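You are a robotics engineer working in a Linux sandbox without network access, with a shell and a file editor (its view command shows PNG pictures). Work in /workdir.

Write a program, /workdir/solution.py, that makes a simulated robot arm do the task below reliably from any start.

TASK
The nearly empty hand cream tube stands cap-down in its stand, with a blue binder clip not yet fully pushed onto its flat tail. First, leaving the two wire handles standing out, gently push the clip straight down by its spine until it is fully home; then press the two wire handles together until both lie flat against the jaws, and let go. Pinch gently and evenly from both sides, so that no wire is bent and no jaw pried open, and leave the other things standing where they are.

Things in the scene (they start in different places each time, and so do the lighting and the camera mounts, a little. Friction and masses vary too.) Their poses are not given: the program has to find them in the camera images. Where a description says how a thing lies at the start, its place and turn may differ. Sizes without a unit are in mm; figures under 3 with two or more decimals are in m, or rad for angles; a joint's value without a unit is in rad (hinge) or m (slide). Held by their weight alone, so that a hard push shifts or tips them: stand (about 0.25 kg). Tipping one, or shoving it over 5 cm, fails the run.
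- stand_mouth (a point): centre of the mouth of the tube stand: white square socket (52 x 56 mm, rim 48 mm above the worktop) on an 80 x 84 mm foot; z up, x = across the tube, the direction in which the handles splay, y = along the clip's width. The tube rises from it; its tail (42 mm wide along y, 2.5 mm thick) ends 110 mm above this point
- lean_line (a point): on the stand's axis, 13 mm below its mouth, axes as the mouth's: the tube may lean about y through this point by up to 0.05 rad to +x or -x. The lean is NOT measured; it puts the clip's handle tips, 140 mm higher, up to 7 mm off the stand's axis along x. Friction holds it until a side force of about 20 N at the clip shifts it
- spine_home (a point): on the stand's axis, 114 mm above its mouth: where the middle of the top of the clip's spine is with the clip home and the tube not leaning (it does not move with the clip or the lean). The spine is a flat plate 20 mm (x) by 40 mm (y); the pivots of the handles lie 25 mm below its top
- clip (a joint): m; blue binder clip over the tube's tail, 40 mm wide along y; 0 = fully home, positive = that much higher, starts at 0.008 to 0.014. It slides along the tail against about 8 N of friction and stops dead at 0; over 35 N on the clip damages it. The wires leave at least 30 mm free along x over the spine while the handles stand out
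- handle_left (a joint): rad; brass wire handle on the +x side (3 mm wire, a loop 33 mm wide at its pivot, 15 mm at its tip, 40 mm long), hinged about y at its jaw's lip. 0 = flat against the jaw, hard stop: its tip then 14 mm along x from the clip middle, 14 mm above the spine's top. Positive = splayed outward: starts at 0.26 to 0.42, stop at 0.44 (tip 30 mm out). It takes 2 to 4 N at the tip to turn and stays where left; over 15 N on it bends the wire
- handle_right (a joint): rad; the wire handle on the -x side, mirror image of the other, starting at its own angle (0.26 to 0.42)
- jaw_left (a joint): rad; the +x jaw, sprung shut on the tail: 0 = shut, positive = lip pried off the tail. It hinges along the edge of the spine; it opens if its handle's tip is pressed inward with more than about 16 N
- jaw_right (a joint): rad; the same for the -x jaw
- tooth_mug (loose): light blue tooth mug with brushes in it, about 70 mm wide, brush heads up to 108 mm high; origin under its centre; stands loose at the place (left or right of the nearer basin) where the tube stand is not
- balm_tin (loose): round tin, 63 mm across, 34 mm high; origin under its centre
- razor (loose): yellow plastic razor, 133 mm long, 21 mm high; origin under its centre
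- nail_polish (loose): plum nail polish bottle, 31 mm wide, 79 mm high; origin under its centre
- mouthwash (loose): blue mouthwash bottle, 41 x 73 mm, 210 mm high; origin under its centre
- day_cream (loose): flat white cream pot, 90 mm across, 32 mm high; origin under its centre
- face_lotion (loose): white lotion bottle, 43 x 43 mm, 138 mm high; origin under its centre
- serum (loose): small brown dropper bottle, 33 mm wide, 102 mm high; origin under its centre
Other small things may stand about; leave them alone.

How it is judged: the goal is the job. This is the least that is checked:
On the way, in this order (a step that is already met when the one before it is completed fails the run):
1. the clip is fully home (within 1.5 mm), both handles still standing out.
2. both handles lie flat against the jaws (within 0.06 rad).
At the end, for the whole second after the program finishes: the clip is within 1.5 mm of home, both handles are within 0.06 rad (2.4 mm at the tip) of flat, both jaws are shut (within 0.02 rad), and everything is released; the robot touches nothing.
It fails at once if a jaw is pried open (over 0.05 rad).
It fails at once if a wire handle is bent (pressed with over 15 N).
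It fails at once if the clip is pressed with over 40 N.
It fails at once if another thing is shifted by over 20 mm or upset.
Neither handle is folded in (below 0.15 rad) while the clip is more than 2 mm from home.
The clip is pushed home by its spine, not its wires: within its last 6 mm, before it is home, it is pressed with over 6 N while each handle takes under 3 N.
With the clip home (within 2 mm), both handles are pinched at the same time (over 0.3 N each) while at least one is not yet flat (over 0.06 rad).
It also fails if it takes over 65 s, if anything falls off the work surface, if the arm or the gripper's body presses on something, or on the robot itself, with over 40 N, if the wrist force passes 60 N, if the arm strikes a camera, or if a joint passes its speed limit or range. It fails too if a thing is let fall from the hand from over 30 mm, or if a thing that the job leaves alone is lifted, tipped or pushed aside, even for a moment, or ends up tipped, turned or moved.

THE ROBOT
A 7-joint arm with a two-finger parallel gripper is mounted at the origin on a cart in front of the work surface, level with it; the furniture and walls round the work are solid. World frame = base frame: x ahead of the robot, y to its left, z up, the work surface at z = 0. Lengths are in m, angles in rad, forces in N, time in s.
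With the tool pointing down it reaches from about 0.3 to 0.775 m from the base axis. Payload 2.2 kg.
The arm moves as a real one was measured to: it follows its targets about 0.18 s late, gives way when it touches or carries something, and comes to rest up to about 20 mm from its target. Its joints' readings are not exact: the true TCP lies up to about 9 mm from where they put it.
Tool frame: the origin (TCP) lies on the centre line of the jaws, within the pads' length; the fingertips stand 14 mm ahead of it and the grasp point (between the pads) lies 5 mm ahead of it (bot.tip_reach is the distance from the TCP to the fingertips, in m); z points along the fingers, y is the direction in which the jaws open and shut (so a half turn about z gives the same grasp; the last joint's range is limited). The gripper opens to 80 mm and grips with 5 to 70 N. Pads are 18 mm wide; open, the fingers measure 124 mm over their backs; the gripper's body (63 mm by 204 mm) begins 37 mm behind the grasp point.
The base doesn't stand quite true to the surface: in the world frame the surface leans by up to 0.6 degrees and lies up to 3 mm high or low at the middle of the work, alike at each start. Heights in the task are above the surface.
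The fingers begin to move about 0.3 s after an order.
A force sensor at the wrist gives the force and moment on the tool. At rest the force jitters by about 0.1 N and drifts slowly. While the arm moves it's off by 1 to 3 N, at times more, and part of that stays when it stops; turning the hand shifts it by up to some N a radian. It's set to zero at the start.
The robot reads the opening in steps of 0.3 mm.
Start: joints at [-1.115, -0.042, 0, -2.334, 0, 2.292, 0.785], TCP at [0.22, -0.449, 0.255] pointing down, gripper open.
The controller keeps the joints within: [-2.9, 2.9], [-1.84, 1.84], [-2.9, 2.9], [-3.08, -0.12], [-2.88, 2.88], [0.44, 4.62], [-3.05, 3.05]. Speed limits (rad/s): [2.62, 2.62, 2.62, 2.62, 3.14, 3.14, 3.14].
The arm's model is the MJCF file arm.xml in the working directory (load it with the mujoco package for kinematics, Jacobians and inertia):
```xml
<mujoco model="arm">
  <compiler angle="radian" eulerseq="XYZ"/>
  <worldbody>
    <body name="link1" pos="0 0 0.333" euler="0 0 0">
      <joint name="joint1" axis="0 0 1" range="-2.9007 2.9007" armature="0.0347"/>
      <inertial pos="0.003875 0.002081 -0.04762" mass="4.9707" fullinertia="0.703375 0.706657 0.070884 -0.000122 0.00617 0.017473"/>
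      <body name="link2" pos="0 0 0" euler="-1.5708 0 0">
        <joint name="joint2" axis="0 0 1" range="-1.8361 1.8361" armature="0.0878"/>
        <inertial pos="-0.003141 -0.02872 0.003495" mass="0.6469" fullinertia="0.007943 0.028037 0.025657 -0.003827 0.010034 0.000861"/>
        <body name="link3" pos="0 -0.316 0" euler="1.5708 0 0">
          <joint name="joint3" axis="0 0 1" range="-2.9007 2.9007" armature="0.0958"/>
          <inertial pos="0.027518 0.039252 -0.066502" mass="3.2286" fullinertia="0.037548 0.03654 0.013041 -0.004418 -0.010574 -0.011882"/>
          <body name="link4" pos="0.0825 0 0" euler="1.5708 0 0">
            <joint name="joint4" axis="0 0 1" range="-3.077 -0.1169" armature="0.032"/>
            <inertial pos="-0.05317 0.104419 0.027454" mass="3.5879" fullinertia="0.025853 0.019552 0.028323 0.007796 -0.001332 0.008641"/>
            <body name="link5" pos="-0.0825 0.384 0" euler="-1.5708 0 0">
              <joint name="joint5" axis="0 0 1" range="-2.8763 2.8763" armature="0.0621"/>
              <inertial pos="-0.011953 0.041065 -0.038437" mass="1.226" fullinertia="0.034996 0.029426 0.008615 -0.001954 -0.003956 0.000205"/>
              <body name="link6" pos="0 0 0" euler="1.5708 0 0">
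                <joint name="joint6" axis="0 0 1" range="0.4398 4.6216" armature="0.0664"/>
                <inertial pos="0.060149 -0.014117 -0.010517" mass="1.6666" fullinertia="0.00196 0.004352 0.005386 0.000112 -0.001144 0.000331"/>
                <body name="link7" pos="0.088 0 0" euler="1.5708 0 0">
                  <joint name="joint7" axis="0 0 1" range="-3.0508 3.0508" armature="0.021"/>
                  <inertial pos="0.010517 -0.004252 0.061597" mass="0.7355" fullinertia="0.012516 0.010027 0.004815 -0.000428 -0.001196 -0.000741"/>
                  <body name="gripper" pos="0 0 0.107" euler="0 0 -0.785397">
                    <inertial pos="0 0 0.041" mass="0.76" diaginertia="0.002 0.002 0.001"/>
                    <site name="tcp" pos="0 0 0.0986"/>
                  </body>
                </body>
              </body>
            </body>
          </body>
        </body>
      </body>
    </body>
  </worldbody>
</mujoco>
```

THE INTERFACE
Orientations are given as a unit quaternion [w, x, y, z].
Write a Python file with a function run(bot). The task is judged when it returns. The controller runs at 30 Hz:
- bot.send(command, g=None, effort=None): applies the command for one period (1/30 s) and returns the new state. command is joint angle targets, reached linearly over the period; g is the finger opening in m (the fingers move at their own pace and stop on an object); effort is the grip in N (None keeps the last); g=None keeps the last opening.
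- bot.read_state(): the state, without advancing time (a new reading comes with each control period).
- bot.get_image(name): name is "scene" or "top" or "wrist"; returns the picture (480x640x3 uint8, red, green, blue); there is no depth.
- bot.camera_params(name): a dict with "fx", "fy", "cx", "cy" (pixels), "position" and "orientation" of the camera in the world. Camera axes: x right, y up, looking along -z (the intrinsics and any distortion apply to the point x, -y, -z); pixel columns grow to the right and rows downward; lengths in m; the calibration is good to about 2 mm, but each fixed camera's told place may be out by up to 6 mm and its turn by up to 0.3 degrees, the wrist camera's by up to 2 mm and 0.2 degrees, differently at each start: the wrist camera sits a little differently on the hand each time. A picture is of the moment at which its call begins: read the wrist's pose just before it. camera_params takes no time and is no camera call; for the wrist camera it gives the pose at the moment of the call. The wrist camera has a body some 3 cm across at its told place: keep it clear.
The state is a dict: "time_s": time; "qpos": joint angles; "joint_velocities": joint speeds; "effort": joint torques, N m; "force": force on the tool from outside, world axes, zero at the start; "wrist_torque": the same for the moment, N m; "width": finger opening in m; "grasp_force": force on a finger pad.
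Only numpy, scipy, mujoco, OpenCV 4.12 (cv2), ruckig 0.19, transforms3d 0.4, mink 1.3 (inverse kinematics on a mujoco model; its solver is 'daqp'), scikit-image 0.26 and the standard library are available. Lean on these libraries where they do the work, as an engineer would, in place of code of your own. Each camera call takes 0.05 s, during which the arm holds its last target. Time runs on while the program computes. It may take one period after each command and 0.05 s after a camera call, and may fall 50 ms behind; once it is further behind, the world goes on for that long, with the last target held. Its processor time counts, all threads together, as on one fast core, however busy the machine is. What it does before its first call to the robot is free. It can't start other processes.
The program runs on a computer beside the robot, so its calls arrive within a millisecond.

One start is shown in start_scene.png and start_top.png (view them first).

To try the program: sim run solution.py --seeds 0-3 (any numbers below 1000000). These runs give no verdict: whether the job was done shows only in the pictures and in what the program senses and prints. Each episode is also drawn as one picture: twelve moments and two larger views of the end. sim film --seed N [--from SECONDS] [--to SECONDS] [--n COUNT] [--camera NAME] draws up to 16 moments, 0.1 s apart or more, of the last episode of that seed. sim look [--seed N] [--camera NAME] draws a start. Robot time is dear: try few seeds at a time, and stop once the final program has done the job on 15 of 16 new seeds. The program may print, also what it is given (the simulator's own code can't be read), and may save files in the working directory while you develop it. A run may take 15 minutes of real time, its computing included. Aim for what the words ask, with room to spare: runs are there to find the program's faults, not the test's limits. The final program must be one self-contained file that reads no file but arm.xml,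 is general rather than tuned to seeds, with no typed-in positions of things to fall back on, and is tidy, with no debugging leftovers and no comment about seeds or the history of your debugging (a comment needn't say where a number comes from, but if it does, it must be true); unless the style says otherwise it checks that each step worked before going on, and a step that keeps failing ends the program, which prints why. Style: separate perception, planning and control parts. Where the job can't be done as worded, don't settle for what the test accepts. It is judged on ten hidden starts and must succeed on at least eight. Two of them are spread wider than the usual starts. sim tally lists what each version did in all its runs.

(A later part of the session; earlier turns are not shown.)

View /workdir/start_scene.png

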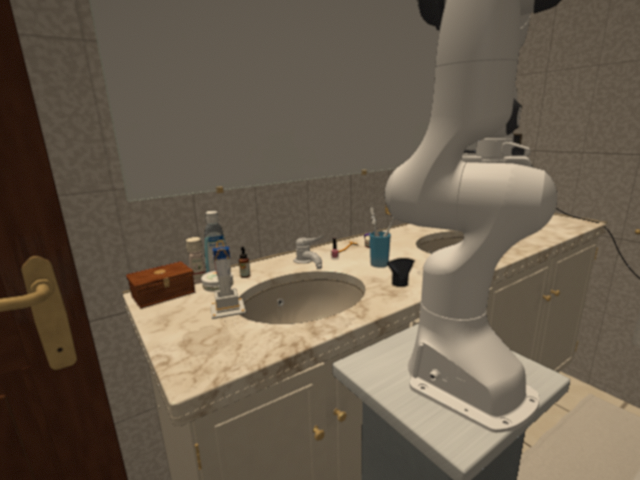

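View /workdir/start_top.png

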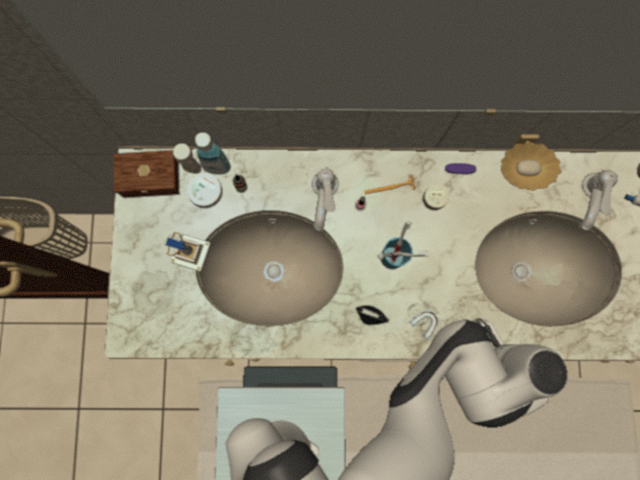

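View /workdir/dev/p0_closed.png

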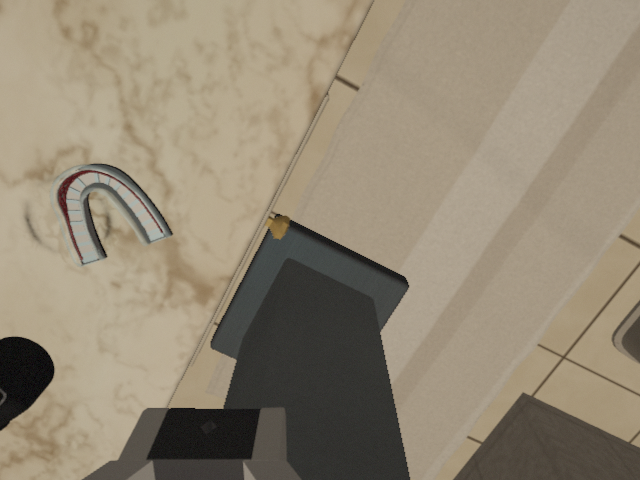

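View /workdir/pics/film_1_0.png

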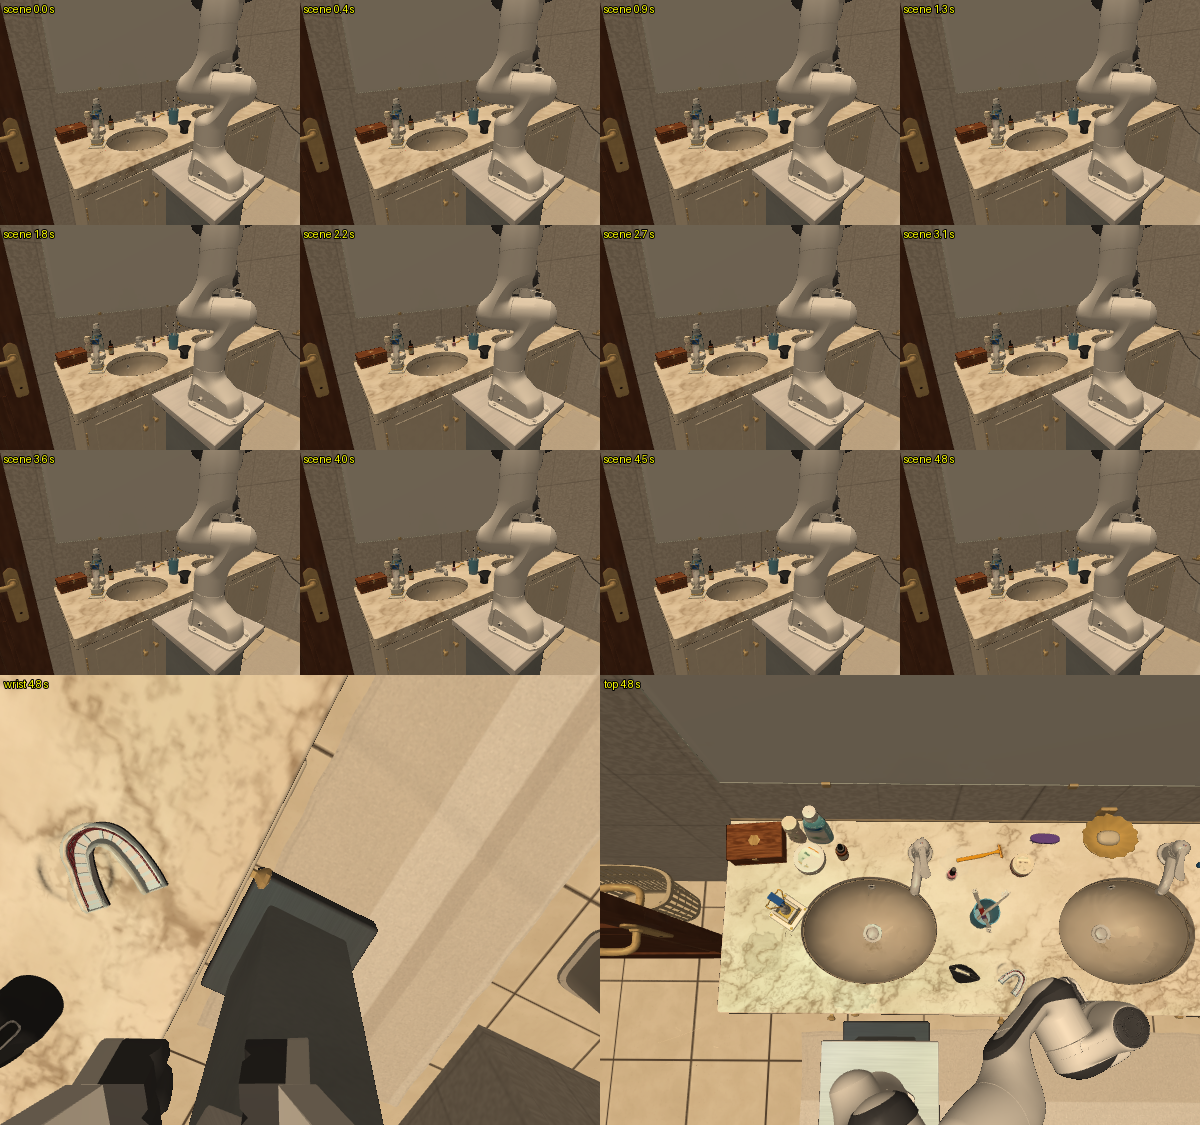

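```bash
cd /workdir; mkdir -p dev/top; for s in $(seq 10 39); do f=$(sim look --seed $s --camera top | sed 's/picture: //'); cp $f dev/top/$s.png; done; for s in 1 2 3 4 5 6; do cp pics/look_$s.png dev/top/$s.png; done; python -c "
import cv2,numpy as np
ims=[cv2.imread(f'dev/top/{i}.png')[115:365,90:490] for i in range(10,40)]
cv2.imwrite('m.png',np.vstack([np.hstack(ims[i:i+5]) for i in range(0,30,5)]))"
```

View /workdir/m.png

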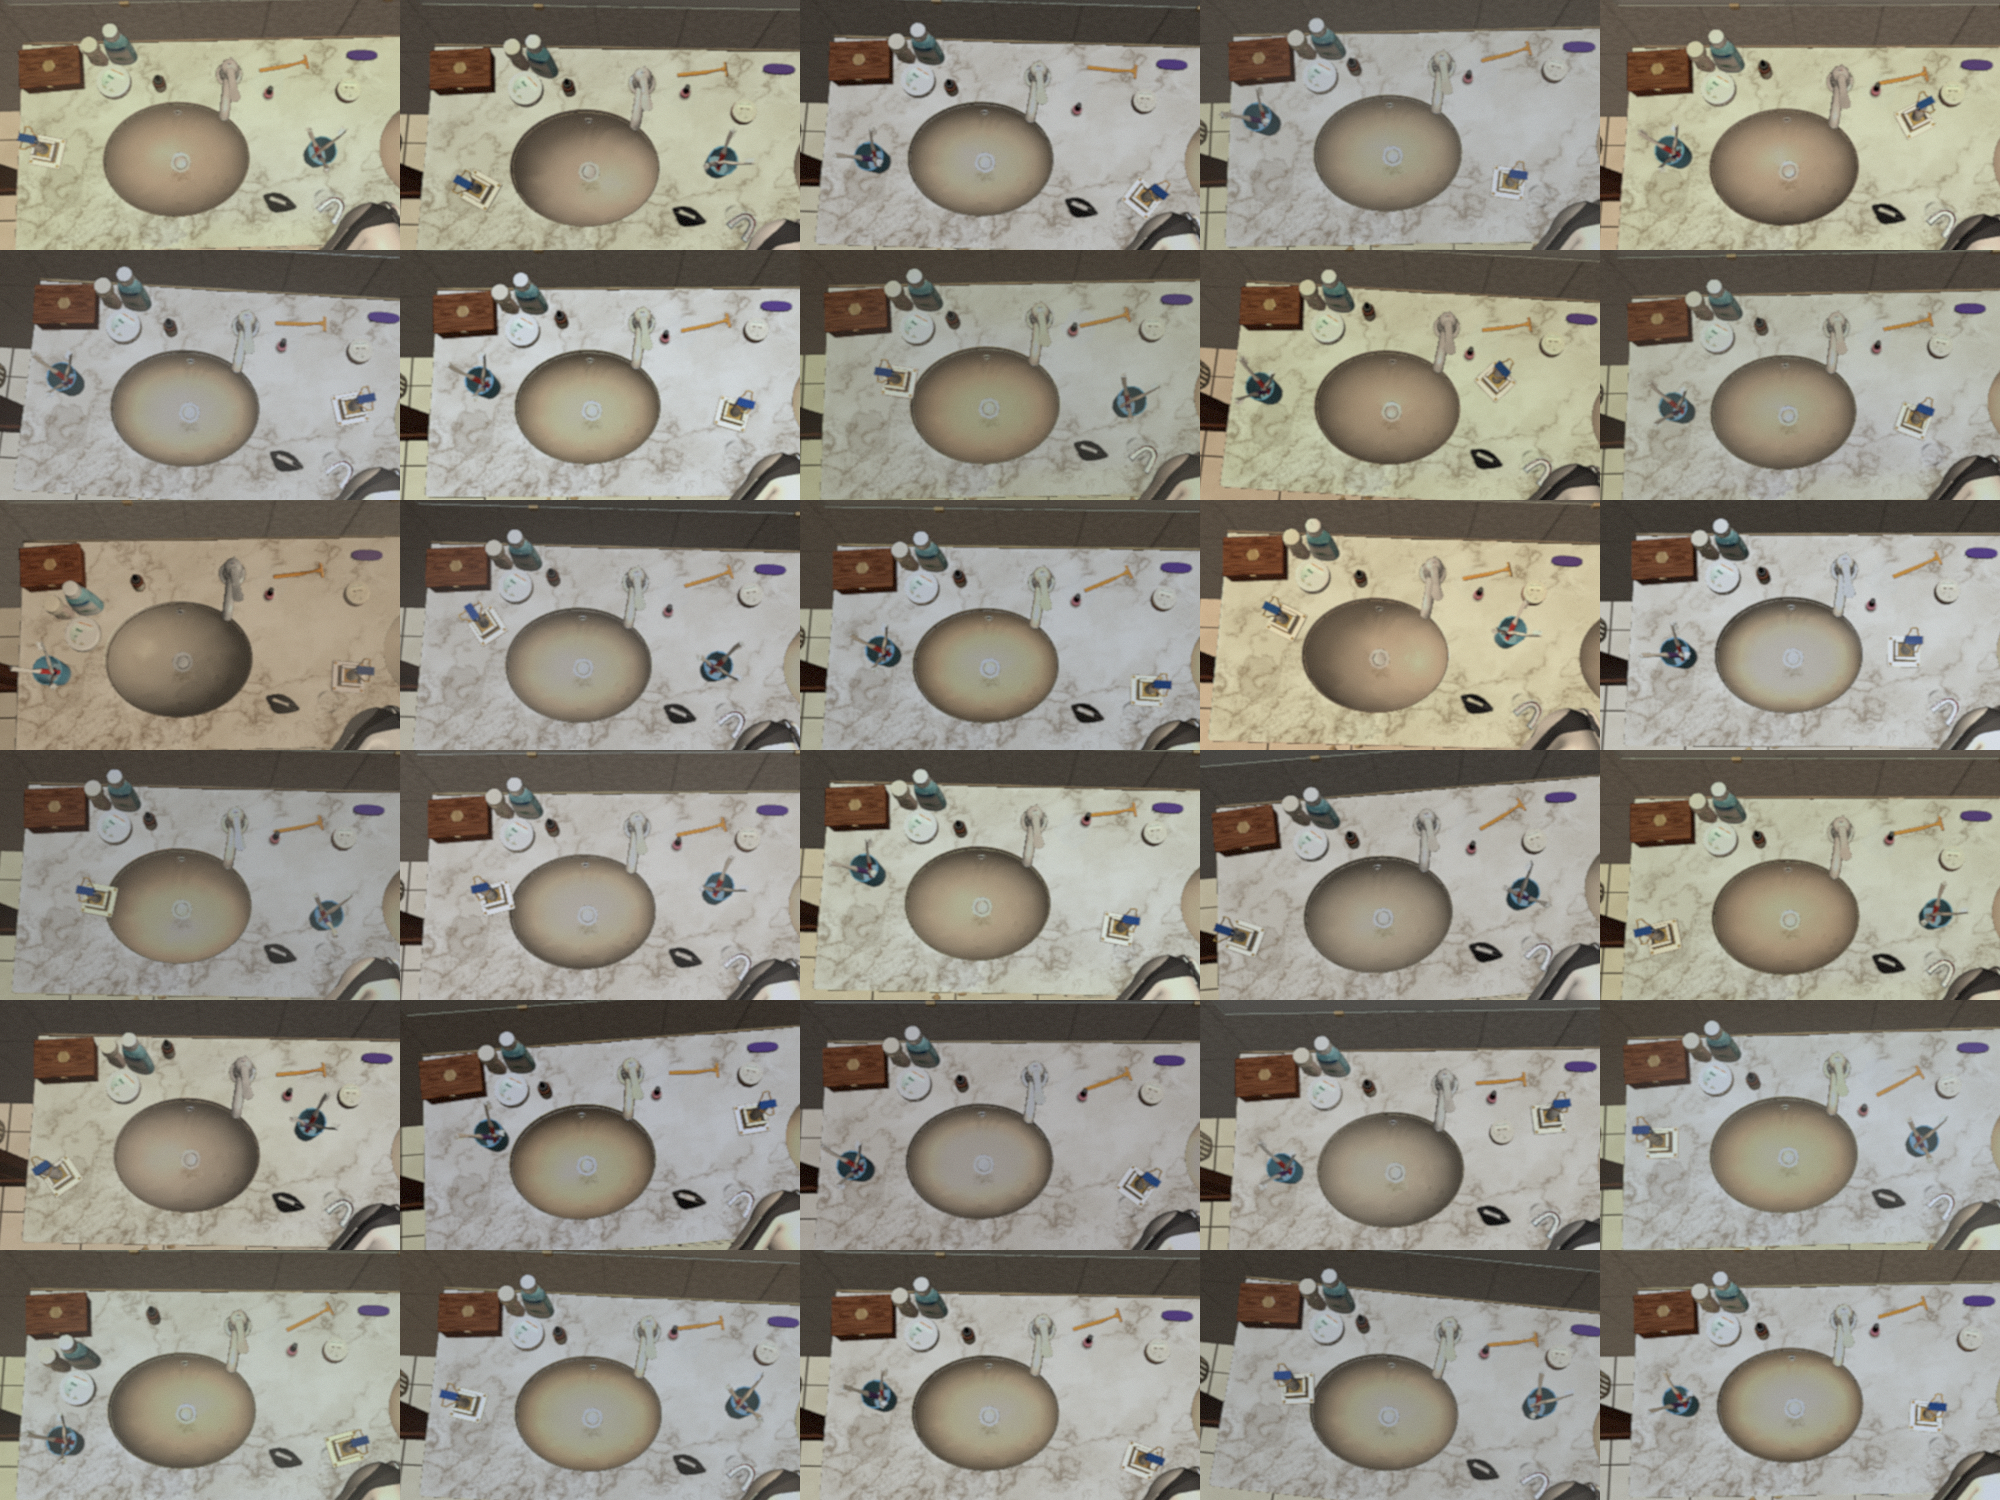

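```bash
cd /workdir; cat > dev/t1.py <<'E'
import cv2,numpy as np,glob
rows=[]
for s in [1,2,3,4,5,6]+list(range(10,40)):
    im=cv2.imread(f'dev/top/{s}.png')[...,::-1].astype(np.float32)
    reg=im[160:350,120:470].reshape(-1,3); w=np.median(reg[reg.sum(1)>np.percentile(reg.sum(1),50)],0)
    n=cv2.GaussianBlur(im/w,(0,0),0.8)
    b=(n[...,2]-np.maximum(n[...,0],n[...,1]))/(n[...,2]+0.1)
    k,l,st,c=cv2.connectedComponentsWithStats((b>0.15).astype(np.uint8))
    print(s,w,[(tuple(c[i].astype(int).tolist()),int(st[i,4]),np.round(np.median(n[l==i],0),2).tolist(),round(float(np.percentile(b[l==i],75)),2)) for i in range(1,k) if st[i,4]>40 and 100<c[i][0]<490 and c[i][1]<360 and c[i][1]>180])
E
python dev/t1.py | sed 's/0\.\([0-9][0-9]\)[0-9]*/.\1/g'
```

```text
1 [187. 191. 161.] [((146, 238), 42, [.38, .49, .62], .17), ((427, 279), 156, [.25, .40, .72], .39)]
2 [203. 203. 183.] [((170, 255), 136, [.25, .34, .63], .42)]
3 [207. 202. 178.] [((445, 220), 139, [.25, .40, .70], .39), ((162, 257), 69, [.23, .23, .34], .22)]
4 [177. 179. 177.] [((155, 246), 145, [.28, .40, .69], .38)]
5 [176. 180. 182.] [((404, 299), 138, [.25, .40, .70], .41)]
6 [167. 169. 167.] [((162, 215), 117, [.31, .38, .62], .33)]
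10 [197. 199. 169.] [((116, 253), 131, [.34, .44, .68], .32)]
11 [192. 192. 167.] [((468, 183), 253, [.43, .33, .66], 0.3), ((403, 267), 44, [.34, .49, .61], .17), ((153, 297), 158, [.25, .37, .67], .39)]
12 [181. 181. 177.] [((448, 306), 135, [.20, .34, .61], .38)]
13 [176. 177. 174.] [((407, 289), 135, [.36, .44, .69], .33)]
14 [199. 199. 169.] [((415, 217), 130, [.27, .40, .67], .37), ((157, 255), 51, [.30, .41, .51], .16), ((169, 273), 109, [.33, .47, .62], .19)]
15 [181. 183. 182.] [((473, 182), 248, [.46, .37, .68], .28), ((455, 262), 123, [.37, .44, .68], 0.3)]
16 [197. 200. 198.] [((435, 267), 143, [.25, .40, .73], .41)]
17 [166. 169. 158.] [((173, 236), 121, [.33, .40, .63], .32)]
18 [191. 190. 159.] [((471, 183), 239, [.43, .33, .64], .29), ((392, 233), 125, [.23, .34, .61], .39), ((159, 259), 115, [.28, .41, .51], .18)]
19 [181. 183. 173.] [((414, 274), 141, [.27, .38, .68], .39)]
20 [173. 158. 134.] [((130, 278), 84, [.43, .68, .85], .17), ((151, 287), 163, [.41, .66, .81], .17), ((454, 285), 107, [.46, .52, .70], .23), ((131, 292), 71, [.37, .56, .69], .17)]
21 [181. 181. 178.] [((459, 184), 245, [.43, .34, .68], .31), ((161, 226), 125, [.38, .47, .74], .33)]
22 [174. 177. 177.] [((465, 182), 242, [.43, .33, .68], .32), ((452, 299), 126, [.23, .34, .62], .39)]
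23 [208. 198. 163.] [((161, 223), 140, [.27, .40, .68], .37), ((410, 241), 66, [.40, .58, .73], .17), ((391, 255), 68, [.34, .51, .63], .16)]
24 [194. 195. 192.] [((403, 254), 132, [.37, .46, .69], .31)]
25 [161. 162. 160.] [((174, 255), 121, [.36, .44, .68], 0.3)]
26 [187. 186. 181.] [((169, 252), 132, [.28, .38, .64], .37)]
27 [192. 195. 184.] [((420, 284), 140, [.25, .37, .68], 0.4)]
28 [183. 181. 174.] [((113, 294), 130, [.21, .34, .58], .38)]
29 [190. 191. 170.] [((465, 180), 248, [.43, .33, .66], 0.3), ((132, 296), 143, [.25, .37, .67], 0.4)]
30 [185. 183. 168.] [((131, 282), 142, [.31, .43, .68], .32)]
31 [172. 173. 174.] [((457, 218), 130, [.25, .37, .68], .39)]
32 [168. 166. 163.] [((440, 294), 149, [.25, .40, .69], .38)]
33 [183. 181. 175.] [((470, 181), 257, [.43, .33, .68], .32), ((451, 218), 137, [.25, .40, .70], .38)]
34 [182. 186. 187.] [((130, 244), 124, [.36, .43, .66], 0.3)]
35 [183. 188. 179.] [((449, 306), 116, [.37, .43, .64], .27)]
36 [175. 178. 178.] [((473, 186), 240, [.46, .38, .69], .28), ((138, 259), 132, [.31, .43, .73], .37)]
37 [185. 185. 179.] [((466, 180), 253, [.43, .33, .68], .32), ((444, 323), 138, [.23, .36, .61], .37)]
38 [170. 172. 170.] [((476, 194), 253, [.46, .37, .68], .28), ((172, 239), 141, [.31, .43, .74], .37)]
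39 [180. 183. 182.] [((427, 271), 130, [.25, .40, .68], .39)]
```

```bash
cd /workdir; cat > dev/base.py <<'E'
import numpy as np, cv2, mujoco, mink, pickle
from scipy.spatial.transform import Rotation as Rot
from ruckig import Ruckig, InputParameter, Trajectory
DT=1/30
def down(yaw): return Rot.from_euler('z',yaw).as_matrix()@np.diag([1.,-1,-1])
class Kin:
    def __init__(s):
        s.m=mujoco.MjModel.from_xml_path('arm.xml'); s.c=mink.Configuration(s.m)
        s.t=mink.FrameTask('tcp','site',1.0,0.5); s.p=mink.PostureTask(s.m,[0,0,0.02,0,0,0,0]); s.p.set_target(np.zeros(7))
        s.lim=[mink.ConfigurationLimit(s.m)]
    def fk(s,q):
        s.c.update(q); T=s.c.get_transform_frame_to_world('tcp','site').as_matrix(); return T[:3,3],T[:3,:3]
    def ik(s,p,R,q,n=30):
        s.c.update(q); s.t.set_target(mink.SE3.from_rotation_and_translation(mink.SO3.from_matrix(R),p))
        for i in range(n):
            v=mink.solve_ik(s.c,[s.t,s.p],1.0,'daqp',damping=1e-5,limits=s.lim); v*=min(1,0.4/(abs(v).max()+1e-9)); s.c.integrate_inplace(v,1.0)
            if abs(v).max()<1e-5: break
        return s.c.q.copy()
def cam(c):
    return np.array(c['position']),Rot.from_quat(c['orientation'],scalar_first=True).as_matrix()@np.diag([1.,-1,-1])
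def backp(c,uv,z):
    p,R=cam(c); uv=np.atleast_2d(uv); d=np.c_[(uv[:,0]-c['cx'])/c['fx'],(uv[:,1]-c['cy'])/c['fy'],np.ones(len(uv))]@R.T
    return p+d*((z-p[2])/d[:,2:3])
def find(im,c):
    im=im.astype(np.float32);reg=im[160:350,120:470].reshape(-1,3); w=np.median(reg[reg.sum(1)>np.percentile(reg.sum(1),50)],0)
    n=cv2.GaussianBlur(im/w,(0,0),0.8); h=cv2.cvtColor(n.astype(np.float32),cv2.COLOR_RGB2HSV)
    m=(h[...,0]>214)&(h[...,0]<238)&(h[...,1]*h[...,2]>0.15)
    k,l,st,cc=cv2.connectedComponentsWithStats(m.astype(np.uint8))
    i=max((i for i in range(1,k) if 100<cc[i][0]<490 and 180<cc[i][1]<350),key=lambda i:st[i,4])
    v,u=np.nonzero(l==i); P=backp(c,np.c_[u,v],0.173)[:,:2]; e,V=np.linalg.eigh(np.cov(P.T))
    a=np.arctan(V[1,0]/V[0,0]); return P.mean(0),a
E
cat > dev/p1.py <<'E'
import sys; sys.path.insert(0,'/workdir/dev')
from base import *
K=Kin()
def run(bot):
    log=[];shots=[]
    s=bot.read_state(); S=dict(q=np.array(s['qpos']),b=np.zeros(7),s=s)
    xy,a=find(bot.get_image('top'),bot.camera_params('top')); print(xy,a)
    def step(qd,ki=0,g=None):
        S['q']=qd; s=bot.send(qd+S['b'],g=g); S['s']=s
        S['b']=S['b']+ki*DT*(qd-s['qpos']); log.append((qd.copy(),S['b'].copy(),s))
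    def move(p,yaw,T,g=None):
        q0=S['q'];q1=K.ik(np.array(p),down(yaw),q0)
        for t in np.linspace(0,1,int(T*30))[1:]: step(q0+(q1-q0)*(10*t**3-15*t**4+6*t**5),g=g)
    def hold(T,ki):
        for i in range(int(T*30)): step(S['q'],ki)
    def shot(n):
        c=bot.camera_params('wrist'); s=bot.read_state(); im=bot.get_image('wrist'); shots.append((n,c,s,im)); cv2.imwrite(f'dev/p1_{n}.png',im[...,::-1])
        p,R=K.fk(s['qpos']); cp,cR=cam(c); print(n,'err',np.round(1e3*(p-K.fk(S['q'])[0]),1),'cam',np.round(1e3*R.T@(cp-p),2),np.round(s['force'],2),np.round(S['b'],3))
    shot('start')
    move([0.3,-0.35,0.33],-0.8,1.2,g=0)
    move([*xy,0.30],a,2.5); hold(.7,0); shot('a0'); hold(1.5,2); shot('a1')
    move([*xy,0.225],a,1.5); hold(.4,0); shot('b0'); hold(1.5,2); shot('b1')
    ex=np.array([np.cos(a),np.sin(a)])
    move([*(xy-0.045*ex),0.225],a,1.2); hold(.4,0); shot('c0'); hold(1.5,2); shot('c1')
    move([*xy,0.26],a,1.2)
    a2=a-np.pi/2*np.sign(xy[1])*-1
    move([*xy,0.26],a2,2,g=0.08);hold(.4,0); shot('d0'); hold(1.5,2); shot('d1')
    move([*xy,0.215],a2,1.5);hold(.4,0); shot('e0'); hold(1.5,2); shot('e1')
    # slow ramps, no integrator
    q0=S['q']
    for ax in range(3):
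        d=np.zeros(3); d[ax]=1
        for t in np.arange(0,4,DT):
            step(K.ik(np.r_[xy,0.215]+d*0.012*(1-abs(t/2-1)),down(a2),S['q'],3))
        hold(.5,0)
    pickle.dump((log,shots),open('dev/p1.pkl','wb'))
E
sim run dev/p1.py --seeds 0
```

```text
seed 0: ran (36.16 s, 0.09 s of it while the program computed)
  peaks (forces smoothed over 0.04 s; joint_speed as a share of its limit): {'wrist_N': 1.12, 'joint_speed': 0.47}
  printed:
    [0.51150258 0.25940533] -0.5883403765802405
    start err [ 0. -0. -0.] cam [ 74.36  22.99 -79.17] [-0.05  0.05  0.06] [0. 0. 0. 0. 0. 0. 0.]
    a0 err [-6.6 -2.8 -5.1] cam [ 74.36  22.98 -79.17] [-0.64  0.09 -0.09] [0. 0. 0. 0. 0. 0. 0.]
    a1 err [ 0.8  0.  -0.3] cam [ 74.36  22.98 -79.17] [-0.66 -0.03 -0.1 ] [ 0.007  0.011 -0.007  0.028 -0.    -0.012  0.019]
    b0 err [6.4 2.9 1.5] cam [ 74.36  22.98 -79.17] [-0.43  0.21 -0.09] [ 0.007  0.011 -0.007  0.028 -0.    -0.012  0.019]
    b1 err [-0.1 -0.1  0.1] cam [ 74.36  22.98 -79.17] [-0.52  0.05 -0.07] [ 0.011 -0.033 -0.01  -0.028 -0.     0.013  0.02 ]
    c0 err [-0.7 -0.3 -0.5] cam [ 74.36  22.98 -79.17] [-0.47  0.12 -0.09] [ 0.011 -0.033 -0.01  -0.028 -0.     0.013  0.02 ]
    c1 err [-0.5 -0.2 -0.2] cam [ 74.37  22.98 -79.17] [-0.45  0.08 -0.06] [ 0.007 -0.03  -0.006 -0.021 -0.     0.01   0.018]
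    d0 err [-4.5  1.8 -1.5] cam [ 74.36  22.98 -79.17] [-1.19 -1.   -0.16] [ 0.007 -0.03  -0.006 -0.021 -0.     0.01   0.018]
    d1 err [ 0.1 -0.2 -0.2] cam [ 74.36  22.98 -79.17] [-1.3  -1.12 -0.22] [-0.022  0.011  0.018  0.033 -0.    -0.036 -0.024]
    e0 err [4.  1.9 2.4] cam [ 74.36  22.98 -79.17] [-1.25 -0.99 -0.07] [-0.022  0.011  0.018  0.033 -0.    -0.036 -0.024]
    e1 err [ 0.2  0.1 -0.1] cam [ 74.36  22.98 -79.16] [-0.86 -1.19  0.23] [-0.023 -0.033  0.019 -0.028 -0.     0.01  -0.023]
seed 0 drawn, picture: /workdir/pics/film_2_0.png
1 run
```

```bash
cd /workdir; python -c "
import cv2,numpy as np
ims=[cv2.imread(f'dev/p1_{n}.png') for n in ['a1','b1','c1','d1','e1','start']]
cv2.imwrite('m.png',np.vstack([np.hstack(ims[0:3]),np.hstack(ims[3:6])]))"; python -c "import matplotlib; print(matplotlib.__version__)"
```

View /workdir/m.png

```text
Traceback (most recent call last):
  File "<string>", line 1, in <module>
    import matplotlib; print(matplotlib.__version__)
    ^^^^^^^^^^^^^^^^^
ModuleNotFoundError: No module named 'matplotlib'
```

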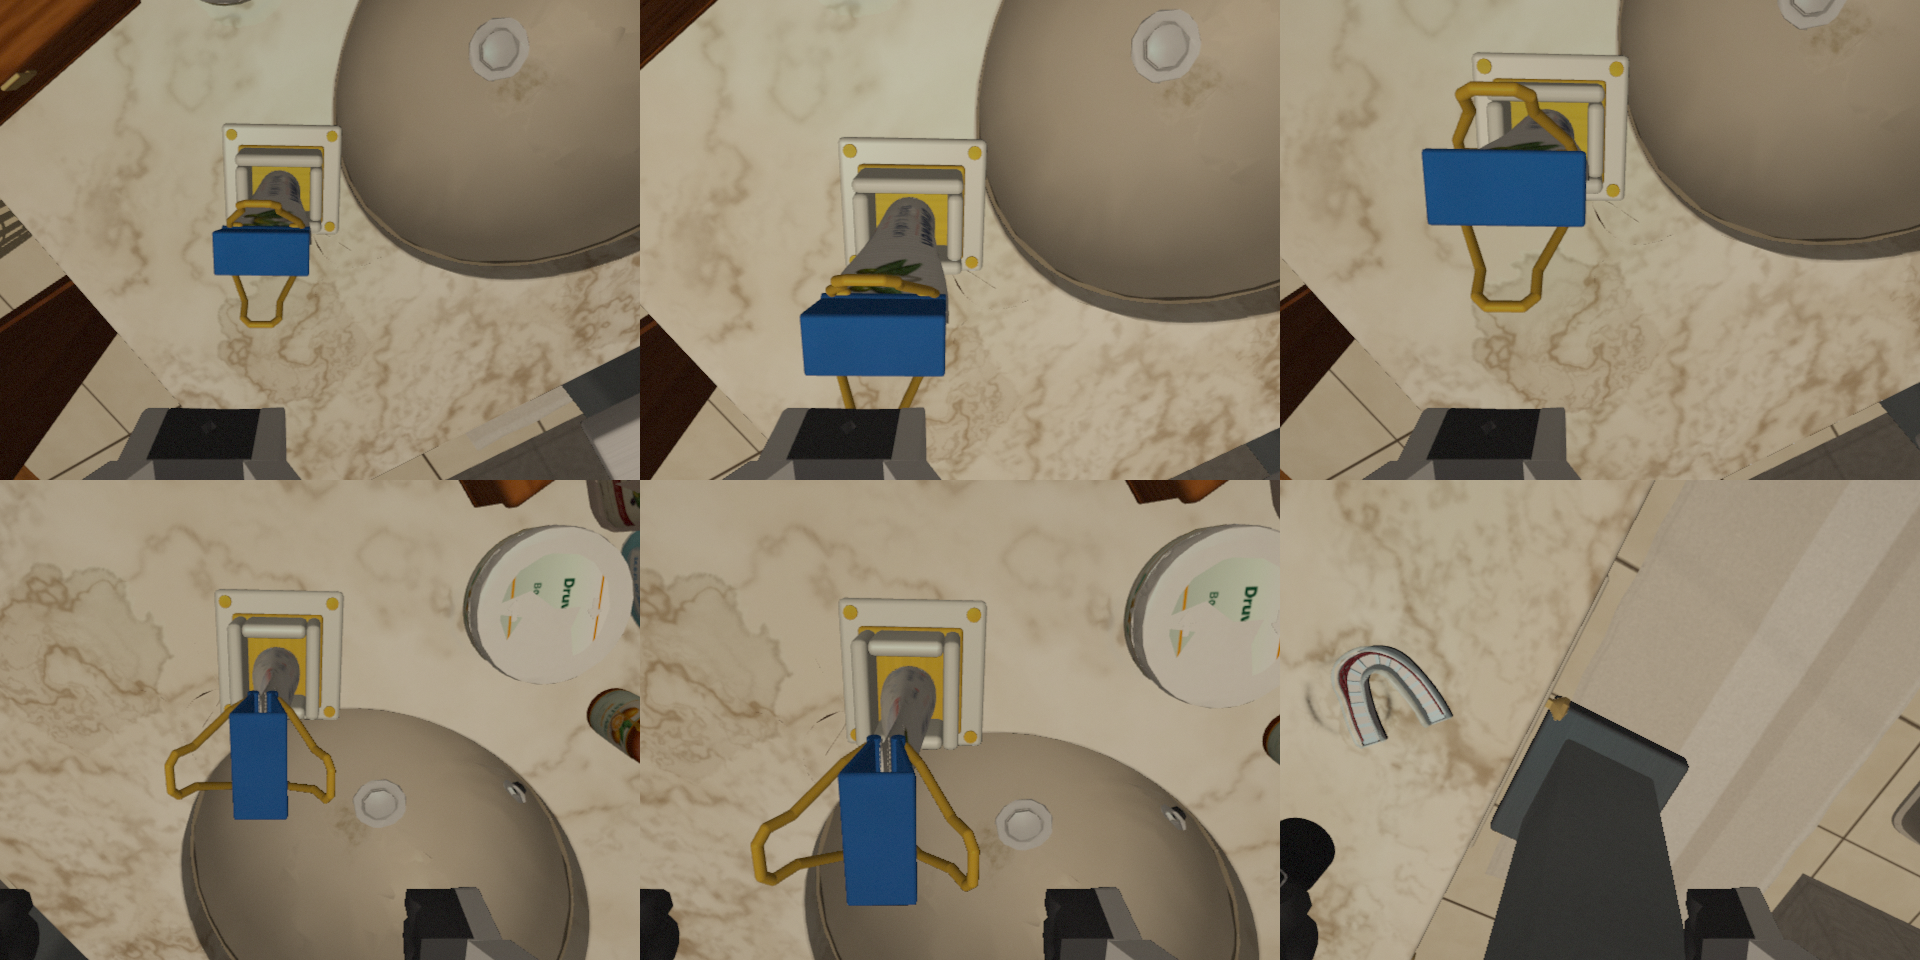

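```bash
cd /workdir; cat > dev/plot.py <<'E'
import numpy as np, cv2
def plot(t,panels,fn='m.png',W=1600,H=220):
    out=[]
    cols=[(0,0,220),(0,150,0),(220,0,0),(0,140,200),(180,0,180),(150,150,0),(0,0,0)]
    for name,Y in panels:
        Y=np.asarray(Y,float).reshape(len(t),-1); im=np.full((H,W,3),255,np.uint8); lo,hi=np.nanmin(Y),np.nanmax(Y); hi+=1e-9
        X=60+(t-t[0])/(t[-1]-t[0])*(W-70); f=lambda y:H-15-(y-lo)/(hi-lo)*(H-30)
        for s in range(int(np.ceil(t[0])),int(t[-1])+1):
            x=int(np.interp(s,t,X)); cv2.line(im,(x,0),(x,H),(225,225,225)); cv2.putText(im,str(s),(x,H-2),0,.35,(0,0,0))
        for y in np.linspace(lo,hi,5): cv2.line(im,(60,int(f(y))),(W,int(f(y))),(225,225,225)); cv2.putText(im,'%.4g'%y,(0,int(f(y))),0,.4,(0,0,0))
        if lo<0<hi: cv2.line(im,(60,int(f(0))),(W,int(f(0))),(150,150,150))
        for j in range(Y.shape[1]):
            ok=np.isfinite(Y[:,j]); cv2.polylines(im,[np.c_[X[ok],f(Y[ok,j])].astype(np.int32)],False,cols[j%7],1,cv2.LINE_AA)
        cv2.putText(im,name,(70,14),0,.5,(0,0,0)); out.append(im)
    cv2.imwrite(fn,np.vstack(out))
E
cat > dev/a1.py <<'E'
from base import *; from plot import plot
log,shots=pickle.load(open('dev/p1.pkl','rb')); K=Kin()
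t=np.array([l[2]['time_s'] for l in log]); qd=np.array([l[0] for l in log]); b=np.array([l[1] for l in log]); q=np.array([l[2]['qpos'] for l in log]); v=np.array([l[2]['joint_velocities'] for l in log])
P=[]
for j in range(7): P.append((f'j{j+1} cmd-q, 0.18v',np.c_[(qd+b-q)[:,j].clip(-.08,.08),(0.18*v[:,j]).clip(-.08,.08),(qd-q)[:,j].clip(-.08,.08)]))
P.append(('err mm',np.array([1e3*(K.fk(a)[0]-K.fk(c)[0]) for a,c in zip(q,qd)]).clip(-15,15)))
P.append(('F',[l[2]['force'] for l in log]))
plot(t,P,H=190)
E
python dev/a1.py
```

View /workdir/m.png

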